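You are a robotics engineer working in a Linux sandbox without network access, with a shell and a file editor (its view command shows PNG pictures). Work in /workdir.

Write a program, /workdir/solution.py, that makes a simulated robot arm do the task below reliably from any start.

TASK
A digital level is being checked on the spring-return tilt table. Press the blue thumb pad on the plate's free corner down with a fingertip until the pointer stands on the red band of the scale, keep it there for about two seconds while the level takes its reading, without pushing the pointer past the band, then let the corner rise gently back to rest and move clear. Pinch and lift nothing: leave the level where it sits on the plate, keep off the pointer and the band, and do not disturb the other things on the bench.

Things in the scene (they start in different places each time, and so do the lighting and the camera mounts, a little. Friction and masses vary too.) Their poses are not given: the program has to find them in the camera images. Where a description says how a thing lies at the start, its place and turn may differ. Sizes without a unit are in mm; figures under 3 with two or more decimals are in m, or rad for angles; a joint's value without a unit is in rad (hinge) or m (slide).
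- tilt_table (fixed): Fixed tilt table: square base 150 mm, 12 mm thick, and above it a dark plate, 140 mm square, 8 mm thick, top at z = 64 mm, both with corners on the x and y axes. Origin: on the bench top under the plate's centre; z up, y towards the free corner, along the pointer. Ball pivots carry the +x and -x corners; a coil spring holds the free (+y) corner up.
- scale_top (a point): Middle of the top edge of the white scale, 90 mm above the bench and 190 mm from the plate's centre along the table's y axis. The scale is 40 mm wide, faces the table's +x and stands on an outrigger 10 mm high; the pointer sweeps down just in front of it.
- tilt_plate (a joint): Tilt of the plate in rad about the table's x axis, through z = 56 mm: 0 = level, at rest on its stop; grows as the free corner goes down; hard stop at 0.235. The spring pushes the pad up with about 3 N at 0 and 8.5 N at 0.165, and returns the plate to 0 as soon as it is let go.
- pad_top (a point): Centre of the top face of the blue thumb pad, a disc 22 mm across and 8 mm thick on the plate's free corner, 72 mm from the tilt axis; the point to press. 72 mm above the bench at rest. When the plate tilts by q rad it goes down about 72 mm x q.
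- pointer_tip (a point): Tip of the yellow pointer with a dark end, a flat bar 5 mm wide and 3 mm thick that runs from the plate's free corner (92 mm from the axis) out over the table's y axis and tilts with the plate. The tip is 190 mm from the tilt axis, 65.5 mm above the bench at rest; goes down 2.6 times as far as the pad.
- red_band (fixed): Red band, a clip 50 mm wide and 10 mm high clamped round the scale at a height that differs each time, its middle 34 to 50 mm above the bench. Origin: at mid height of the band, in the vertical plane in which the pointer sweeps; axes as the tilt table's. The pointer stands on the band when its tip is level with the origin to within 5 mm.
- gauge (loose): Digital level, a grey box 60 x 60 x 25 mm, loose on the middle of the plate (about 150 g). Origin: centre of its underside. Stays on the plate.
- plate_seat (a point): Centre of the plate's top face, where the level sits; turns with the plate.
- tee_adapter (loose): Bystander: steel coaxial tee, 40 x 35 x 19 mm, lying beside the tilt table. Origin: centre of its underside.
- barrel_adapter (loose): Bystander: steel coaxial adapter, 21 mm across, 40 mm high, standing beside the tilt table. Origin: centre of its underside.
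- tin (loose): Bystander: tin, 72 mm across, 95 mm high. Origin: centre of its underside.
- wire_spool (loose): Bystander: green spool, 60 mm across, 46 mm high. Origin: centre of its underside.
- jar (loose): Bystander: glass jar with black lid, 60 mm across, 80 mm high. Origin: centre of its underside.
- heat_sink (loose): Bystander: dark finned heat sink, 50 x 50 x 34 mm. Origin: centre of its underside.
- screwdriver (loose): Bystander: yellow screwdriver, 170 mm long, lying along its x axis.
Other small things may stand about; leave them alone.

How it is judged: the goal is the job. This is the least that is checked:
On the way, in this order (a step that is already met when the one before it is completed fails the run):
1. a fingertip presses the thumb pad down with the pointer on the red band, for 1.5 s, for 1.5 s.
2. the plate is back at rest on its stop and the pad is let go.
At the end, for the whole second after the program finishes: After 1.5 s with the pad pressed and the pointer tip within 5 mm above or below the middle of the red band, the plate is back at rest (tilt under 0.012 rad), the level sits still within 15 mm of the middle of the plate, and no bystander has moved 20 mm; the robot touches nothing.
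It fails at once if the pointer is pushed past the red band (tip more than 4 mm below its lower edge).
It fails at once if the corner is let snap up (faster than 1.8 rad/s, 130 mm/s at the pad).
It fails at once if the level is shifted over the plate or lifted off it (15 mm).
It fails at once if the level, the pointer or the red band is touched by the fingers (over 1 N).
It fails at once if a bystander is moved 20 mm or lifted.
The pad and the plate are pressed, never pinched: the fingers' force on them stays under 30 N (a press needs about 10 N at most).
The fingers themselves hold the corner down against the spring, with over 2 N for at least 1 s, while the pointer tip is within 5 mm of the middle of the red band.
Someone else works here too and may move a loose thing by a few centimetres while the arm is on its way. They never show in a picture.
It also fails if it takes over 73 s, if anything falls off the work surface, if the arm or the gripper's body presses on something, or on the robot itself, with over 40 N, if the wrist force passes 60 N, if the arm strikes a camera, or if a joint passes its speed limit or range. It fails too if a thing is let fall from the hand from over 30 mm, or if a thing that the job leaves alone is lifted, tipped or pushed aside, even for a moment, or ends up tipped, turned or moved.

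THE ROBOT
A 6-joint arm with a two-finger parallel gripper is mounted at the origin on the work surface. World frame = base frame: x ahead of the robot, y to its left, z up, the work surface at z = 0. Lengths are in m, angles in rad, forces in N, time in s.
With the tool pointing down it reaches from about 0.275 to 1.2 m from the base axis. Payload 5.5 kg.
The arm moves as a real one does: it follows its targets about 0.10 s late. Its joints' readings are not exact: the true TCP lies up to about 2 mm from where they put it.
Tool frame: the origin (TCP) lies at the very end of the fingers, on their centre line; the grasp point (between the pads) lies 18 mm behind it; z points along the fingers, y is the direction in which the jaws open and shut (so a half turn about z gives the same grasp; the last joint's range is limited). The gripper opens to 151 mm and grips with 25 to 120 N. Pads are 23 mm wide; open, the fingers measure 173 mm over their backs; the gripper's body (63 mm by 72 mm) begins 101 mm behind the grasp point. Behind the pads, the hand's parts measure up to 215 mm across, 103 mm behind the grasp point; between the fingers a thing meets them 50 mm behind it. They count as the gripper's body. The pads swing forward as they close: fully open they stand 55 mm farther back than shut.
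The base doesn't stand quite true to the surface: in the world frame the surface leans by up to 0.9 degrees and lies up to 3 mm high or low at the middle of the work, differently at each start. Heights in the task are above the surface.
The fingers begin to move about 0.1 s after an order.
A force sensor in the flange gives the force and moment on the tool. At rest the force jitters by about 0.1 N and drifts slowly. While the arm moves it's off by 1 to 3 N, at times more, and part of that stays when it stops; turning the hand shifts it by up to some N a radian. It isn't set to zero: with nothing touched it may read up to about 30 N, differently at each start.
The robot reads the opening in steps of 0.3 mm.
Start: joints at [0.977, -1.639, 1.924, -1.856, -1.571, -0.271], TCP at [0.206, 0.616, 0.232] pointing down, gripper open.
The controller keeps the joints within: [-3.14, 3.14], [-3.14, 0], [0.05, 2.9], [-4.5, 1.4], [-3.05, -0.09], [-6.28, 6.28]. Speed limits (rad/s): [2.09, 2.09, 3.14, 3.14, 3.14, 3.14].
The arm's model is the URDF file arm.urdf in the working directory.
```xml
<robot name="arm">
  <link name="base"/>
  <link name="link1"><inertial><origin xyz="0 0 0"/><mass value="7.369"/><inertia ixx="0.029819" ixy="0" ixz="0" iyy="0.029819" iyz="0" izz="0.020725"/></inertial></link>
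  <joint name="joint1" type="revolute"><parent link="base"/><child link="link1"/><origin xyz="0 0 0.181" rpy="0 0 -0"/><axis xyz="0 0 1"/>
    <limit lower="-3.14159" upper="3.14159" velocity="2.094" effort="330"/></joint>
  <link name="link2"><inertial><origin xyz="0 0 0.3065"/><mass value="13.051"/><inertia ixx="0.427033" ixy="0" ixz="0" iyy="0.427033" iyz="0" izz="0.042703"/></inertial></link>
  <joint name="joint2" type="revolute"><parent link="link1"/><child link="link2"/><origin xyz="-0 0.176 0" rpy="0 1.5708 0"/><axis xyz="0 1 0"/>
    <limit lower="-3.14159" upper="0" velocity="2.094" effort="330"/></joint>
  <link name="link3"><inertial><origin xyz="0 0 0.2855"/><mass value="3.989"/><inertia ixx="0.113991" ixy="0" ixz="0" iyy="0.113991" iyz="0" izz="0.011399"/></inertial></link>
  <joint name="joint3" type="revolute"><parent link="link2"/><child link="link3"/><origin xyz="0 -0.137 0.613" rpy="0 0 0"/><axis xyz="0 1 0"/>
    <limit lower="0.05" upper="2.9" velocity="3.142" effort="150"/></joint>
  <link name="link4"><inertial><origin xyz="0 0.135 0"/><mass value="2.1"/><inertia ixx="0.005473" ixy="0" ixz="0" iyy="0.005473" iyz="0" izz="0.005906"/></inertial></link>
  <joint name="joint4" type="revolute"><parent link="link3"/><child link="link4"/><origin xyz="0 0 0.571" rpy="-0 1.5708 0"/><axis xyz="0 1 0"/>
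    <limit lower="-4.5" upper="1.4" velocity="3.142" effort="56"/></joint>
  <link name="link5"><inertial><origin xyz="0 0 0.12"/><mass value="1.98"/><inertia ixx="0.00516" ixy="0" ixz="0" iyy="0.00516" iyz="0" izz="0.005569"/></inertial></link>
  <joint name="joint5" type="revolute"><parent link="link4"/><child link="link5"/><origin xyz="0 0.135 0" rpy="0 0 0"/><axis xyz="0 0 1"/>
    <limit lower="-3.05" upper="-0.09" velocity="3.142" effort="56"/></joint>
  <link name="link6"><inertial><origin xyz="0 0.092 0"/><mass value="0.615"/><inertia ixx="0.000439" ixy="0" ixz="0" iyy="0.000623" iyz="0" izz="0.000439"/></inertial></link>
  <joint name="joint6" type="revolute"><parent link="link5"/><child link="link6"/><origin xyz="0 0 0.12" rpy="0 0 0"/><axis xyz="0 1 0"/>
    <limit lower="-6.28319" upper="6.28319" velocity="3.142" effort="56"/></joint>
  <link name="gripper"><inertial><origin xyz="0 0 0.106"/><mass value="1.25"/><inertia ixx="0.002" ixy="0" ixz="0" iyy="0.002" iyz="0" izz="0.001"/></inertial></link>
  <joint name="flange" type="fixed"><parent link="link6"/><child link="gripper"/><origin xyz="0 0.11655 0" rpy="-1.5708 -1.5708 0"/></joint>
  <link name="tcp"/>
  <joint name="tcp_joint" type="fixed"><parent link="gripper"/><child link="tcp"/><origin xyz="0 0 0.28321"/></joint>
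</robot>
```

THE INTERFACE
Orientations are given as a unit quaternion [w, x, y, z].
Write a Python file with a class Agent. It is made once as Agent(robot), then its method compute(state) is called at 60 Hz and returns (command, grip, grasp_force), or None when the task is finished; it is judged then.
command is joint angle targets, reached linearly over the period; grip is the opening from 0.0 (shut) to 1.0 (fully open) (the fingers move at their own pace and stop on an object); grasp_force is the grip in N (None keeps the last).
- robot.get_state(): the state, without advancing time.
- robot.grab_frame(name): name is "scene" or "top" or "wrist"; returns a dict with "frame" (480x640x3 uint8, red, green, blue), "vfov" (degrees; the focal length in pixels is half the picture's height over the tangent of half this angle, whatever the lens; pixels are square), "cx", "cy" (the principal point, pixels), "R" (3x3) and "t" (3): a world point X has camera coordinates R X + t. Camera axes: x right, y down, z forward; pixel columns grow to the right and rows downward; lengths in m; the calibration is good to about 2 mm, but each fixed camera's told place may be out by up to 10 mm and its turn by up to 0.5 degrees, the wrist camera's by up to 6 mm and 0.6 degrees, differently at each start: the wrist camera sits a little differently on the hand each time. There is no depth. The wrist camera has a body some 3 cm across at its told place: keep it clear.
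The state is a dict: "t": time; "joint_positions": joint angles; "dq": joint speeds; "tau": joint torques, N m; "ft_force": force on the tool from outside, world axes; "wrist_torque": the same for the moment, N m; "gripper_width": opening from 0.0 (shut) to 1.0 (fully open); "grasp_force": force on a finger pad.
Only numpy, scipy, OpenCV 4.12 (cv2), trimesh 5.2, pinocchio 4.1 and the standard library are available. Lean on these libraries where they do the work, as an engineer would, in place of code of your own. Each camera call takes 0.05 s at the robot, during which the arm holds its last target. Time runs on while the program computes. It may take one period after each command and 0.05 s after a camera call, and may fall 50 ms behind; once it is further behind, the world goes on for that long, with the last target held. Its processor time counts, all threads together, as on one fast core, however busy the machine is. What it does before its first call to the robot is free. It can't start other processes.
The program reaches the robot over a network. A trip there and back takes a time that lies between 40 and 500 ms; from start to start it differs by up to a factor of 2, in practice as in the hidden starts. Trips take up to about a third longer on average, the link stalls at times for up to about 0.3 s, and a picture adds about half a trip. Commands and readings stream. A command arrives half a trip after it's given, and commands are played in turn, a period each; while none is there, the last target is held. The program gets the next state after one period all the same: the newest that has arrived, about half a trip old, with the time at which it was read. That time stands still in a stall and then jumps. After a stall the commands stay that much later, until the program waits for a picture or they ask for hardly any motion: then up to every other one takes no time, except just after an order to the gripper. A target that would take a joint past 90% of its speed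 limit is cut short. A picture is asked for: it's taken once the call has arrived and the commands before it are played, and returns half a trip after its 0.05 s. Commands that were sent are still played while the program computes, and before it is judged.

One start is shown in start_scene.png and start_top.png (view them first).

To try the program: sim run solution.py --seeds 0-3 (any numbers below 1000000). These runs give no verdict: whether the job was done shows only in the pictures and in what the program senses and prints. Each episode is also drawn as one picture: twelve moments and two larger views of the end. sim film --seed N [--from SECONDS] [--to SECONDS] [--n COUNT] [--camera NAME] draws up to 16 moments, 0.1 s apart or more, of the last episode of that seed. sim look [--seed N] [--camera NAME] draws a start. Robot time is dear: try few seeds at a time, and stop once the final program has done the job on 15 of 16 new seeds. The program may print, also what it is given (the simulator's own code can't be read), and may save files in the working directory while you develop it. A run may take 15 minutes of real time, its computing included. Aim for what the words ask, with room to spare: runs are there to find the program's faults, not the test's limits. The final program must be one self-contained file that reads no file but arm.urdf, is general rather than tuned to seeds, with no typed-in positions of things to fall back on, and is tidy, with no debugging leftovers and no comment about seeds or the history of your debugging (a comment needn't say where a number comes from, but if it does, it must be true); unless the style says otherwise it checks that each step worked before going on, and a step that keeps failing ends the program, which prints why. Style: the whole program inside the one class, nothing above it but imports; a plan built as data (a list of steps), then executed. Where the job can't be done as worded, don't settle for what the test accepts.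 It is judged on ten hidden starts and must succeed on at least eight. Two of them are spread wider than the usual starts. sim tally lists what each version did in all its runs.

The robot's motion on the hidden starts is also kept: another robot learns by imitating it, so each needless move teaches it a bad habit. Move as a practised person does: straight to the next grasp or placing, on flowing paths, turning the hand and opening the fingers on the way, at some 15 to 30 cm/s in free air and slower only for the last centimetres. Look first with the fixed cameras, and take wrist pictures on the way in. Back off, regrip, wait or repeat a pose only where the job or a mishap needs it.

View /workdir/start_scene.png

View /workdir/start_top.png

```bash
cd /workdir; ls -la; sim --help; sim run --help; sim look --help; sim film --help; nproc
```

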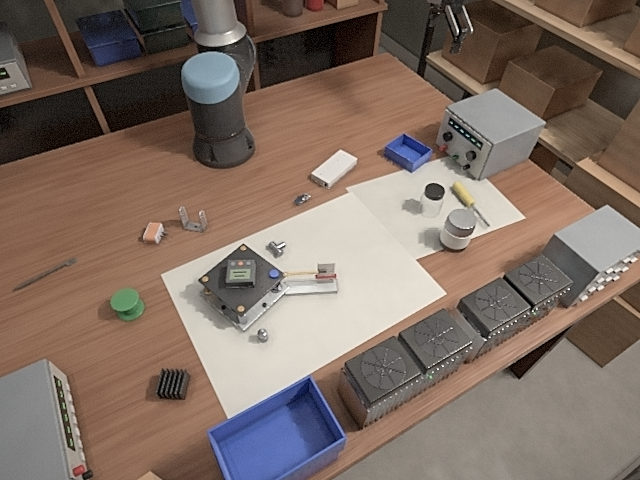

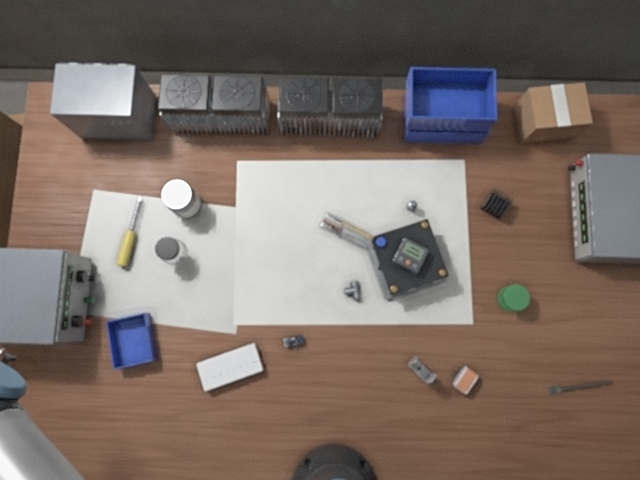

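```text
total 872
drwxr-xr-x  3 agent agent   4096 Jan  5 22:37 .
drwxr-xr-x 23 root  root    4096 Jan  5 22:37 ..
-rw-r--r--  1 agent agent   2863 Jan  1  1970 arm.urdf
drwxr-xr-x  2 agent agent   4096 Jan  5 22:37 pics
-rw-r--r--  1 agent agent 485488 Jan  1  1970 start_scene.png
-rw-r--r--  1 agent agent 388507 Jan  1  1970 start_top.png
usage: sim [-h] {run,look,film,tally} ...

positional arguments:
  {run,look,film,tally}

options:
  -h, --help            show this help message and exit
usage: sim run [-h] [--seeds SEEDS] [--film] program

positional arguments:
  program

options:
  -h, --help     show this help message and exit
  --seeds SEEDS
  --film
usage: sim look [-h] [--seed SEED] [--camera CAMERA]

options:
  -h, --help       show this help message and exit
  --seed SEED
  --camera CAMERA
usage: sim film [-h] [--seed SEED] [--from START] [--to STOP] [--n N]
                [--camera CAMERA]

options:
  -h, --help       show this help message and exit
  --seed SEED
  --from START
  --to STOP
  --n N
  --camera CAMERA
4
```

```bash
cd /workdir; mkdir -p data; cat > probe.py <<'E'
import numpy as np, cv2, pickle, time, os
class Agent:
    def __init__(s, robot):
        s.r=robot
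    def compute(s, st):
        d={n:s.r.grab_frame(n) for n in ('scene','top','wrist')}
        d['state']=st
        k=len([f for f in os.listdir('data') if f.startswith('start')])
        name='data/start_%d.pkl'%(int(abs(d['top']['t'][0])*1e8)%100000)
        pickle.dump(d,open(name,'wb'))
        print(name, st, s.r.get_state()['t'])
        for n in ('scene','top','wrist'):
            c=d[n]; print(n,c['vfov'],c['cx'],c['cy'],np.round(-np.array(c['R']).T@c['t'],4),np.round(c['R'],3).tolist(), list(c.keys()))
        return None
E
time sim run probe.py --seeds 0-7; ls data pics
```

```text
seed 0: ran (2.38 s)
  peaks (forces smoothed over 0.04 s; joint_speed as a share of its limit): {'wrist_N': 0.04, 'joint_speed': 0.0}
  printed:
    data/start_75273.pkl {'t': 0.0, 'joint_positions': array([ 0.97699095, -1.63870492,  1.92421747, -1.85629668, -1.57080004,
           -0.27102397]), 'dq': array([ 0.00134011, -0.00055223, -0.00271221, -0.00128765, -0.00175308,
           -0.00041784]), 'tau': array([ 2.20387883e-02, -4.06438075e+01, -4.71110406e+01, -4.51944044e+00,
           -1.92032121e-02,  1.79512877e-03]), 'ft_force': array([  8.1259579 ,  15.77400866, -26.43140973]), 'wrist_torque': array([ 0.39115546, -0.48582468, -0.16886814]), 'grasp_force': 0.0, 'gripper_width': 1.0005039787798409} 0.9833
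    scene 58.0072901783122 316.94249257587 243.21388226724363 [ 1.0694 -0.2852  0.8832] [[0.513, 0.859, 0.011], [0.676, -0.396, -0.622], [-0.529, 0.326, -0.783]] ['frame', 'vfov', 'cx', 'cy', 'R', 't']
    top 49.31102025315868 318.5487631584792 241.6353013626397 [0.3256 0.0268 1.236 ] [[-0.01, -1.0, -0.007], [-0.982, 0.011, -0.186], [0.186, 0.005, -0.982]] ['frame', 'vfov', 'cx', 'cy', 'R', 't']
    wrist 53.38395392530932 316.75611752033166 242.58522935513946 [0.2592 0.6997 0.4547] [[0.948, -0.318, -0.0], [-0.297, -0.887, 0.352], [-0.112, -0.334, -0.936]] ['frame', 'vfov', 'cx', 'cy', 'R', 't']
seed 1: ran (2.49 s)
  peaks (forces smoothed over 0.04 s; joint_speed as a share of its limit): {'wrist_N': 0.05, 'joint_speed': 0.0}
  printed:
    data/start_43026.pkl {'t': 0.0, 'joint_positions': array([ 0.97700214, -1.63869473,  1.92420194, -1.85630771, -1.57079691,
           -0.27099448]), 'dq': array([-6.93582570e-04,  6.59871279e-04, -2.72671826e-03,  3.31741266e-05,
            2.79404512e-03,  2.30487739e-03]), 'tau': array([-6.66614064e-01, -3.94509356e+01, -4.73301166e+01, -4.56321533e+00,
           -2.94418641e-02,  4.28295773e-03]), 'ft_force': array([  2.39208721, -14.92665566,  -6.81269705]), 'wrist_torque': array([-0.16071852,  0.05887533, -0.17399306]), 'grasp_force': 0.0, 'gripper_width': 1.0005039787798409} 1.0583
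    scene 58.0072901783122 316.94249257587 243.21388226724363 [ 1.0841 -0.2974  0.8346] [[0.54, 0.841, 0.001], [0.64, -0.41, -0.65], [-0.546, 0.352, -0.76]] ['frame', 'vfov', 'cx', 'cy', 'R', 't']
    top 49.31102025315868 318.5487631584792 241.6353013626397 [0.3184 0.0502 1.2539] [[-0.02, -1.0, -0.006], [-0.983, 0.021, -0.183], [0.183, 0.003, -0.983]] ['frame', 'vfov', 'cx', 'cy', 'R', 't']
    wrist 53.38395392530932 316.75611752033166 242.58522935513946 [0.2592 0.6997 0.4547] [[0.948, -0.318, -0.0], [-0.297, -0.887, 0.352], [-0.112, -0.334, -0.936]] ['frame', 'vfov', 'cx', 'cy', 'R', 't']
seed 2: ran (2.4 s)
  peaks (forces smoothed over 0.04 s; joint_speed as a share of its limit): {'wrist_N': 0.06, 'joint_speed': 0.0}
  printed:
    data/start_83166.pkl {'t': 0.0, 'joint_positions': array([ 0.97701711, -1.63869429,  1.92420909, -1.85629755, -1.57080899,
           -0.27098551]), 'dq': array([-0.00116465, -0.00113226,  0.00208544,  0.00111076,  0.00201531,
           -0.00237194]), 'tau': array([ 1.88852960e-01, -4.09276711e+01, -4.70582153e+01, -4.50914743e+00,
           -1.48401504e-02, -3.32318343e-03]), 'ft_force': array([ -0.60616291,  -5.77938396, -22.65313689]), 'wrist_torque': array([ 0.19076622,  0.31172365, -0.08350827]), 'grasp_force': 0.0, 'gripper_width': 1.0005039787798409} 0.9583
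    scene 58.0072901783122 316.94249257587 243.21388226724363 [ 1.0849 -0.2775  0.8628] [[0.503, 0.864, -0.001], [0.678, -0.395, -0.62], [-0.536, 0.311, -0.785]] ['frame', 'vfov', 'cx', 'cy', 'R', 't']
    top 49.31102025315868 318.5487631584792 241.6353013626397 [0.3144 0.0511 1.26  ] [[0.014, -1.0, 0.016], [-0.981, -0.016, -0.195], [0.195, -0.013, -0.981]] ['frame', 'vfov', 'cx', 'cy', 'R', 't']
    wrist 53.38395392530932 316.75611752033166 242.58522935513946 [0.2592 0.6997 0.4547] [[0.948, -0.318, -0.0], [-0.297, -0.887, 0.352], [-0.112, -0.334, -0.936]] ['frame', 'vfov', 'cx', 'cy', 'R', 't']
seed 3: ran (2.56 s)
  peaks (forces smoothed over 0.04 s; joint_speed as a share of its limit): {'wrist_N': 0.05, 'joint_speed': 0.0}
  printed:
    data/start_82900.pkl {'t': 0.0, 'joint_positions': array([ 0.97700613, -1.63869632,  1.92419805, -1.85629888, -1.57078187,
           -0.27100022]), 'dq': array([-0.00144277,  0.00139622,  0.00033809,  0.00106111, -0.00062044,
           -0.00148047]), 'tau': array([ 7.89559633e-01, -4.10869221e+01, -4.70264439e+01, -4.49764789e+00,
            2.97783307e-02, -6.36477903e-04]), 'ft_force': array([ 7.41162165, -0.08858572,  0.577333  ]), 'wrist_torque': array([-0.00307819, -0.09607003, -0.0485076 ]), 'grasp_force': 0.0, 'gripper_width': 1.0005039787798409} 1.15
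    scene 58.0072901783122 316.94249257587 243.21388226724363 [ 1.0747 -0.2868  0.8711] [[0.509, 0.861, 0.006], [0.684, -0.4, -0.61], [-0.523, 0.315, -0.792]] ['frame', 'vfov', 'cx', 'cy', 'R', 't']
    top 49.31102025315868 318.5487631584792 241.6353013626397 [0.3116 0.0423 1.2555] [[0.023, -1.0, -0.008], [-0.984, -0.022, -0.176], [0.176, 0.012, -0.984]] ['frame', 'vfov', 'cx', 'cy', 'R', 't']
    wrist 53.38395392530932 316.75611752033166 242.58522935513946 [0.2592 0.6997 0.4547] [[0.948, -0.318, -0.0], [-0.297, -0.887, 0.352], [-0.112, -0.334, -0.936]] ['frame', 'vfov', 'cx', 'cy', 'R', 't']
seed 4: ran (2.41 s)
  peaks (forces smoothed over 0.04 s; joint_speed as a share of its limit): {'wrist_N': 0.03, 'joint_speed': 0.0}
  printed:
    data/start_46105.pkl {'t': 0.0, 'joint_positions': array([ 0.97700457, -1.6386942 ,  1.92420584, -1.85628979, -1.57079457,
           -0.27100115]), 'dq': array([-0.00021728,  0.00076058, -0.00014804, -0.00176394, -0.00092476,
            0.00049816]), 'tau': array([-4.88823722e-01, -3.95027965e+01, -4.73274190e+01, -4.56094499e+00,
           -2.54865765e-02, -2.52707044e-03]), 'ft_force': array([-18.37919103,  -1.48372324,  -5.59016733]), 'wrist_torque': array([ 0.01728544,  0.57673519, -0.19750291]), 'grasp_force': 0.0, 'gripper_width': 1.0005039787798409} 1.0083
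    scene 58.0072901783122 316.94249257587 243.21388226724363 [ 1.0925 -0.2568  0.8688] [[0.503, 0.864, -0.015], [0.655, -0.392, -0.646], [-0.564, 0.315, -0.763]] ['frame', 'vfov', 'cx', 'cy', 'R', 't']
    top 49.31102025315868 318.5487631584792 241.6353013626397 [0.3157 0.0388 1.2579] [[0.09, -0.996, 0.005], [-0.978, -0.089, -0.188], [0.187, 0.012, -0.982]] ['frame', 'vfov', 'cx', 'cy', 'R', 't']
    wrist 53.38395392530932 316.75611752033166 242.58522935513946 [0.2592 0.6997 0.4547] [[0.948, -0.318, -0.0], [-0.297, -0.887, 0.352], [-0.112, -0.334, -0.936]] ['frame', 'vfov', 'cx', 'cy', 'R', 't']
seed 5: ran (2.79 s)
  peaks (forces smoothed over 0.04 s; joint_speed as a share of its limit): {'wrist_N': 0.05, 'joint_speed': 0.0}
  printed:
    data/start_73831.pkl {'t': 0.0, 'joint_positions': array([ 0.97700694, -1.63870606,  1.92420307, -1.85631608, -1.5707924 ,
           -0.27101522]), 'dq': array([ 0.00093304,  0.00305446, -0.00124936, -0.00216929,  0.0009479 ,
           -0.00012077]), 'tau': array([ 4.75290917e-02, -4.09759146e+01, -4.70545804e+01, -4.50355775e+00,
           -3.21163928e-02,  2.07413596e-03]), 'ft_force': array([  3.67446792, -18.57698715,  -3.60891771]), 'wrist_torque': array([-1.11108671, -0.36961276,  0.7633802 ]), 'grasp_force': 0.0, 'gripper_width': 1.0005039787798409} 1.3667
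    scene 58.0072901783122 316.94249257587 243.21388226724363 [ 1.0776 -0.2987  0.8622] [[0.515, 0.857, 0.021], [0.674, -0.39, -0.627], [-0.53, 0.337, -0.778]] ['frame', 'vfov', 'cx', 'cy', 'R', 't']
    top 49.31102025315868 318.5487631584792 241.6353013626397 [0.3152 0.0437 1.241 ] [[-0.019, -1.0, 0.003], [-0.983, 0.018, -0.184], [0.183, -0.007, -0.983]] ['frame', 'vfov', 'cx', 'cy', 'R', 't']
    wrist 53.38395392530932 316.75611752033166 242.58522935513946 [0.2592 0.6997 0.4547] [[0.948, -0.318, -0.0], [-0.297, -0.887, 0.352], [-0.112, -0.334, -0.936]] ['frame', 'vfov', 'cx', 'cy', 'R', 't']
seed 6: ran (2.96 s)
  peaks (forces smoothed over 0.04 s; joint_speed as a share of its limit): {'wrist_N': 0.03, 'joint_speed': 0.0}
  printed:
    data/start_74799.pkl {'t': 0.0, 'joint_positions': array([ 0.9769898 , -1.63870792,  1.92420277, -1.85630381, -1.57081273,
           -0.27098741]), 'dq': array([-0.00127148,  0.00271951, -0.00051386, -0.00118234, -0.00116223,
            0.00038323]), 'tau': array([-5.59180449e-01, -3.97770433e+01, -4.72746288e+01, -4.54602395e+00,
           -3.12926747e-02,  2.12248414e-03]), 'ft_force': array([-8.29838862, 20.94178027,  2.34409122]), 'wrist_torque': array([0.54911099, 0.19304846, 0.16536319]), 'grasp_force': 0.0, 'gripper_width': 1.0005039787798409} 1.5167
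    scene 58.0072901783122 316.94249257587 243.21388226724363 [ 1.0811 -0.2826  0.8712] [[0.527, 0.85, 0.001], [0.659, -0.408, -0.632], [-0.536, 0.334, -0.775]] ['frame', 'vfov', 'cx', 'cy', 'R', 't']
    top 49.31102025315868 318.5487631584792 241.6353013626397 [0.3536 0.0315 1.2514] [[0.014, -1.0, 0.003], [-0.987, -0.015, -0.162], [0.162, -0.001, -0.987]] ['frame', 'vfov', 'cx', 'cy', 'R', 't']
    wrist 53.38395392530932 316.75611752033166 242.58522935513946 [0.2592 0.6997 0.4547] [[0.948, -0.318, -0.0], [-0.297, -0.887, 0.352], [-0.112, -0.334, -0.936]] ['frame', 'vfov', 'cx', 'cy', 'R', 't']
seed 7: ran (2.74 s)
  peaks (forces smoothed over 0.04 s; joint_speed as a share of its limit): {'wrist_N': 0.04, 'joint_speed': 0.0}
  printed:
    data/start_51276.pkl {'t': 0.0, 'joint_positions': array([ 0.97699393, -1.6386938 ,  1.92420037, -1.85632019, -1.57079454,
           -0.27101155]), 'dq': array([-0.00117795,  0.00011786,  0.00019506,  0.00024609,  0.00214324,
           -0.00153575]), 'tau': array([ 4.23860170e-01, -4.12523021e+01, -4.69971041e+01, -4.48549003e+00,
           -9.95104076e-03, -6.36709512e-03]), 'ft_force': array([  4.39146163, -14.71699885,   1.64817997]), 'wrist_torque': array([-0.31009505, -0.09514608,  0.01128379]), 'grasp_force': 0.0, 'gripper_width': 1.0005039787798409} 1.275
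    scene 58.0072901783122 316.94249257587 243.21388226724363 [ 1.0564 -0.302   0.8428] [[0.55, 0.835, -0.004], [0.648, -0.43, -0.629], [-0.527, 0.343, -0.778]] ['frame', 'vfov', 'cx', 'cy', 'R', 't']
    top 49.31102025315868 318.5487631584792 241.6353013626397 [0.2899 0.0226 1.2358] [[0.031, -0.999, -0.023], [-0.977, -0.026, -0.21], [0.209, 0.029, -0.977]] ['frame', 'vfov', 'cx', 'cy', 'R', 't']
    wrist 53.38395392530932 316.75611752033166 242.58522935513946 [0.2592 0.6997 0.4547] [[0.948, -0.318, -0.0], [-0.297, -0.887, 0.352], [-0.112, -0.334, -0.936]] ['frame', 'vfov', 'cx', 'cy', 'R', 't']
8 run
data:
start_43026.pkl
start_46105.pkl
start_51276.pkl
start_73831.pkl
start_74799.pkl
start_75273.pkl
start_82900.pkl
start_83166.pkl

pics:

real	0m6.691s
user	0m0.020s
sys	0m0.000s
```

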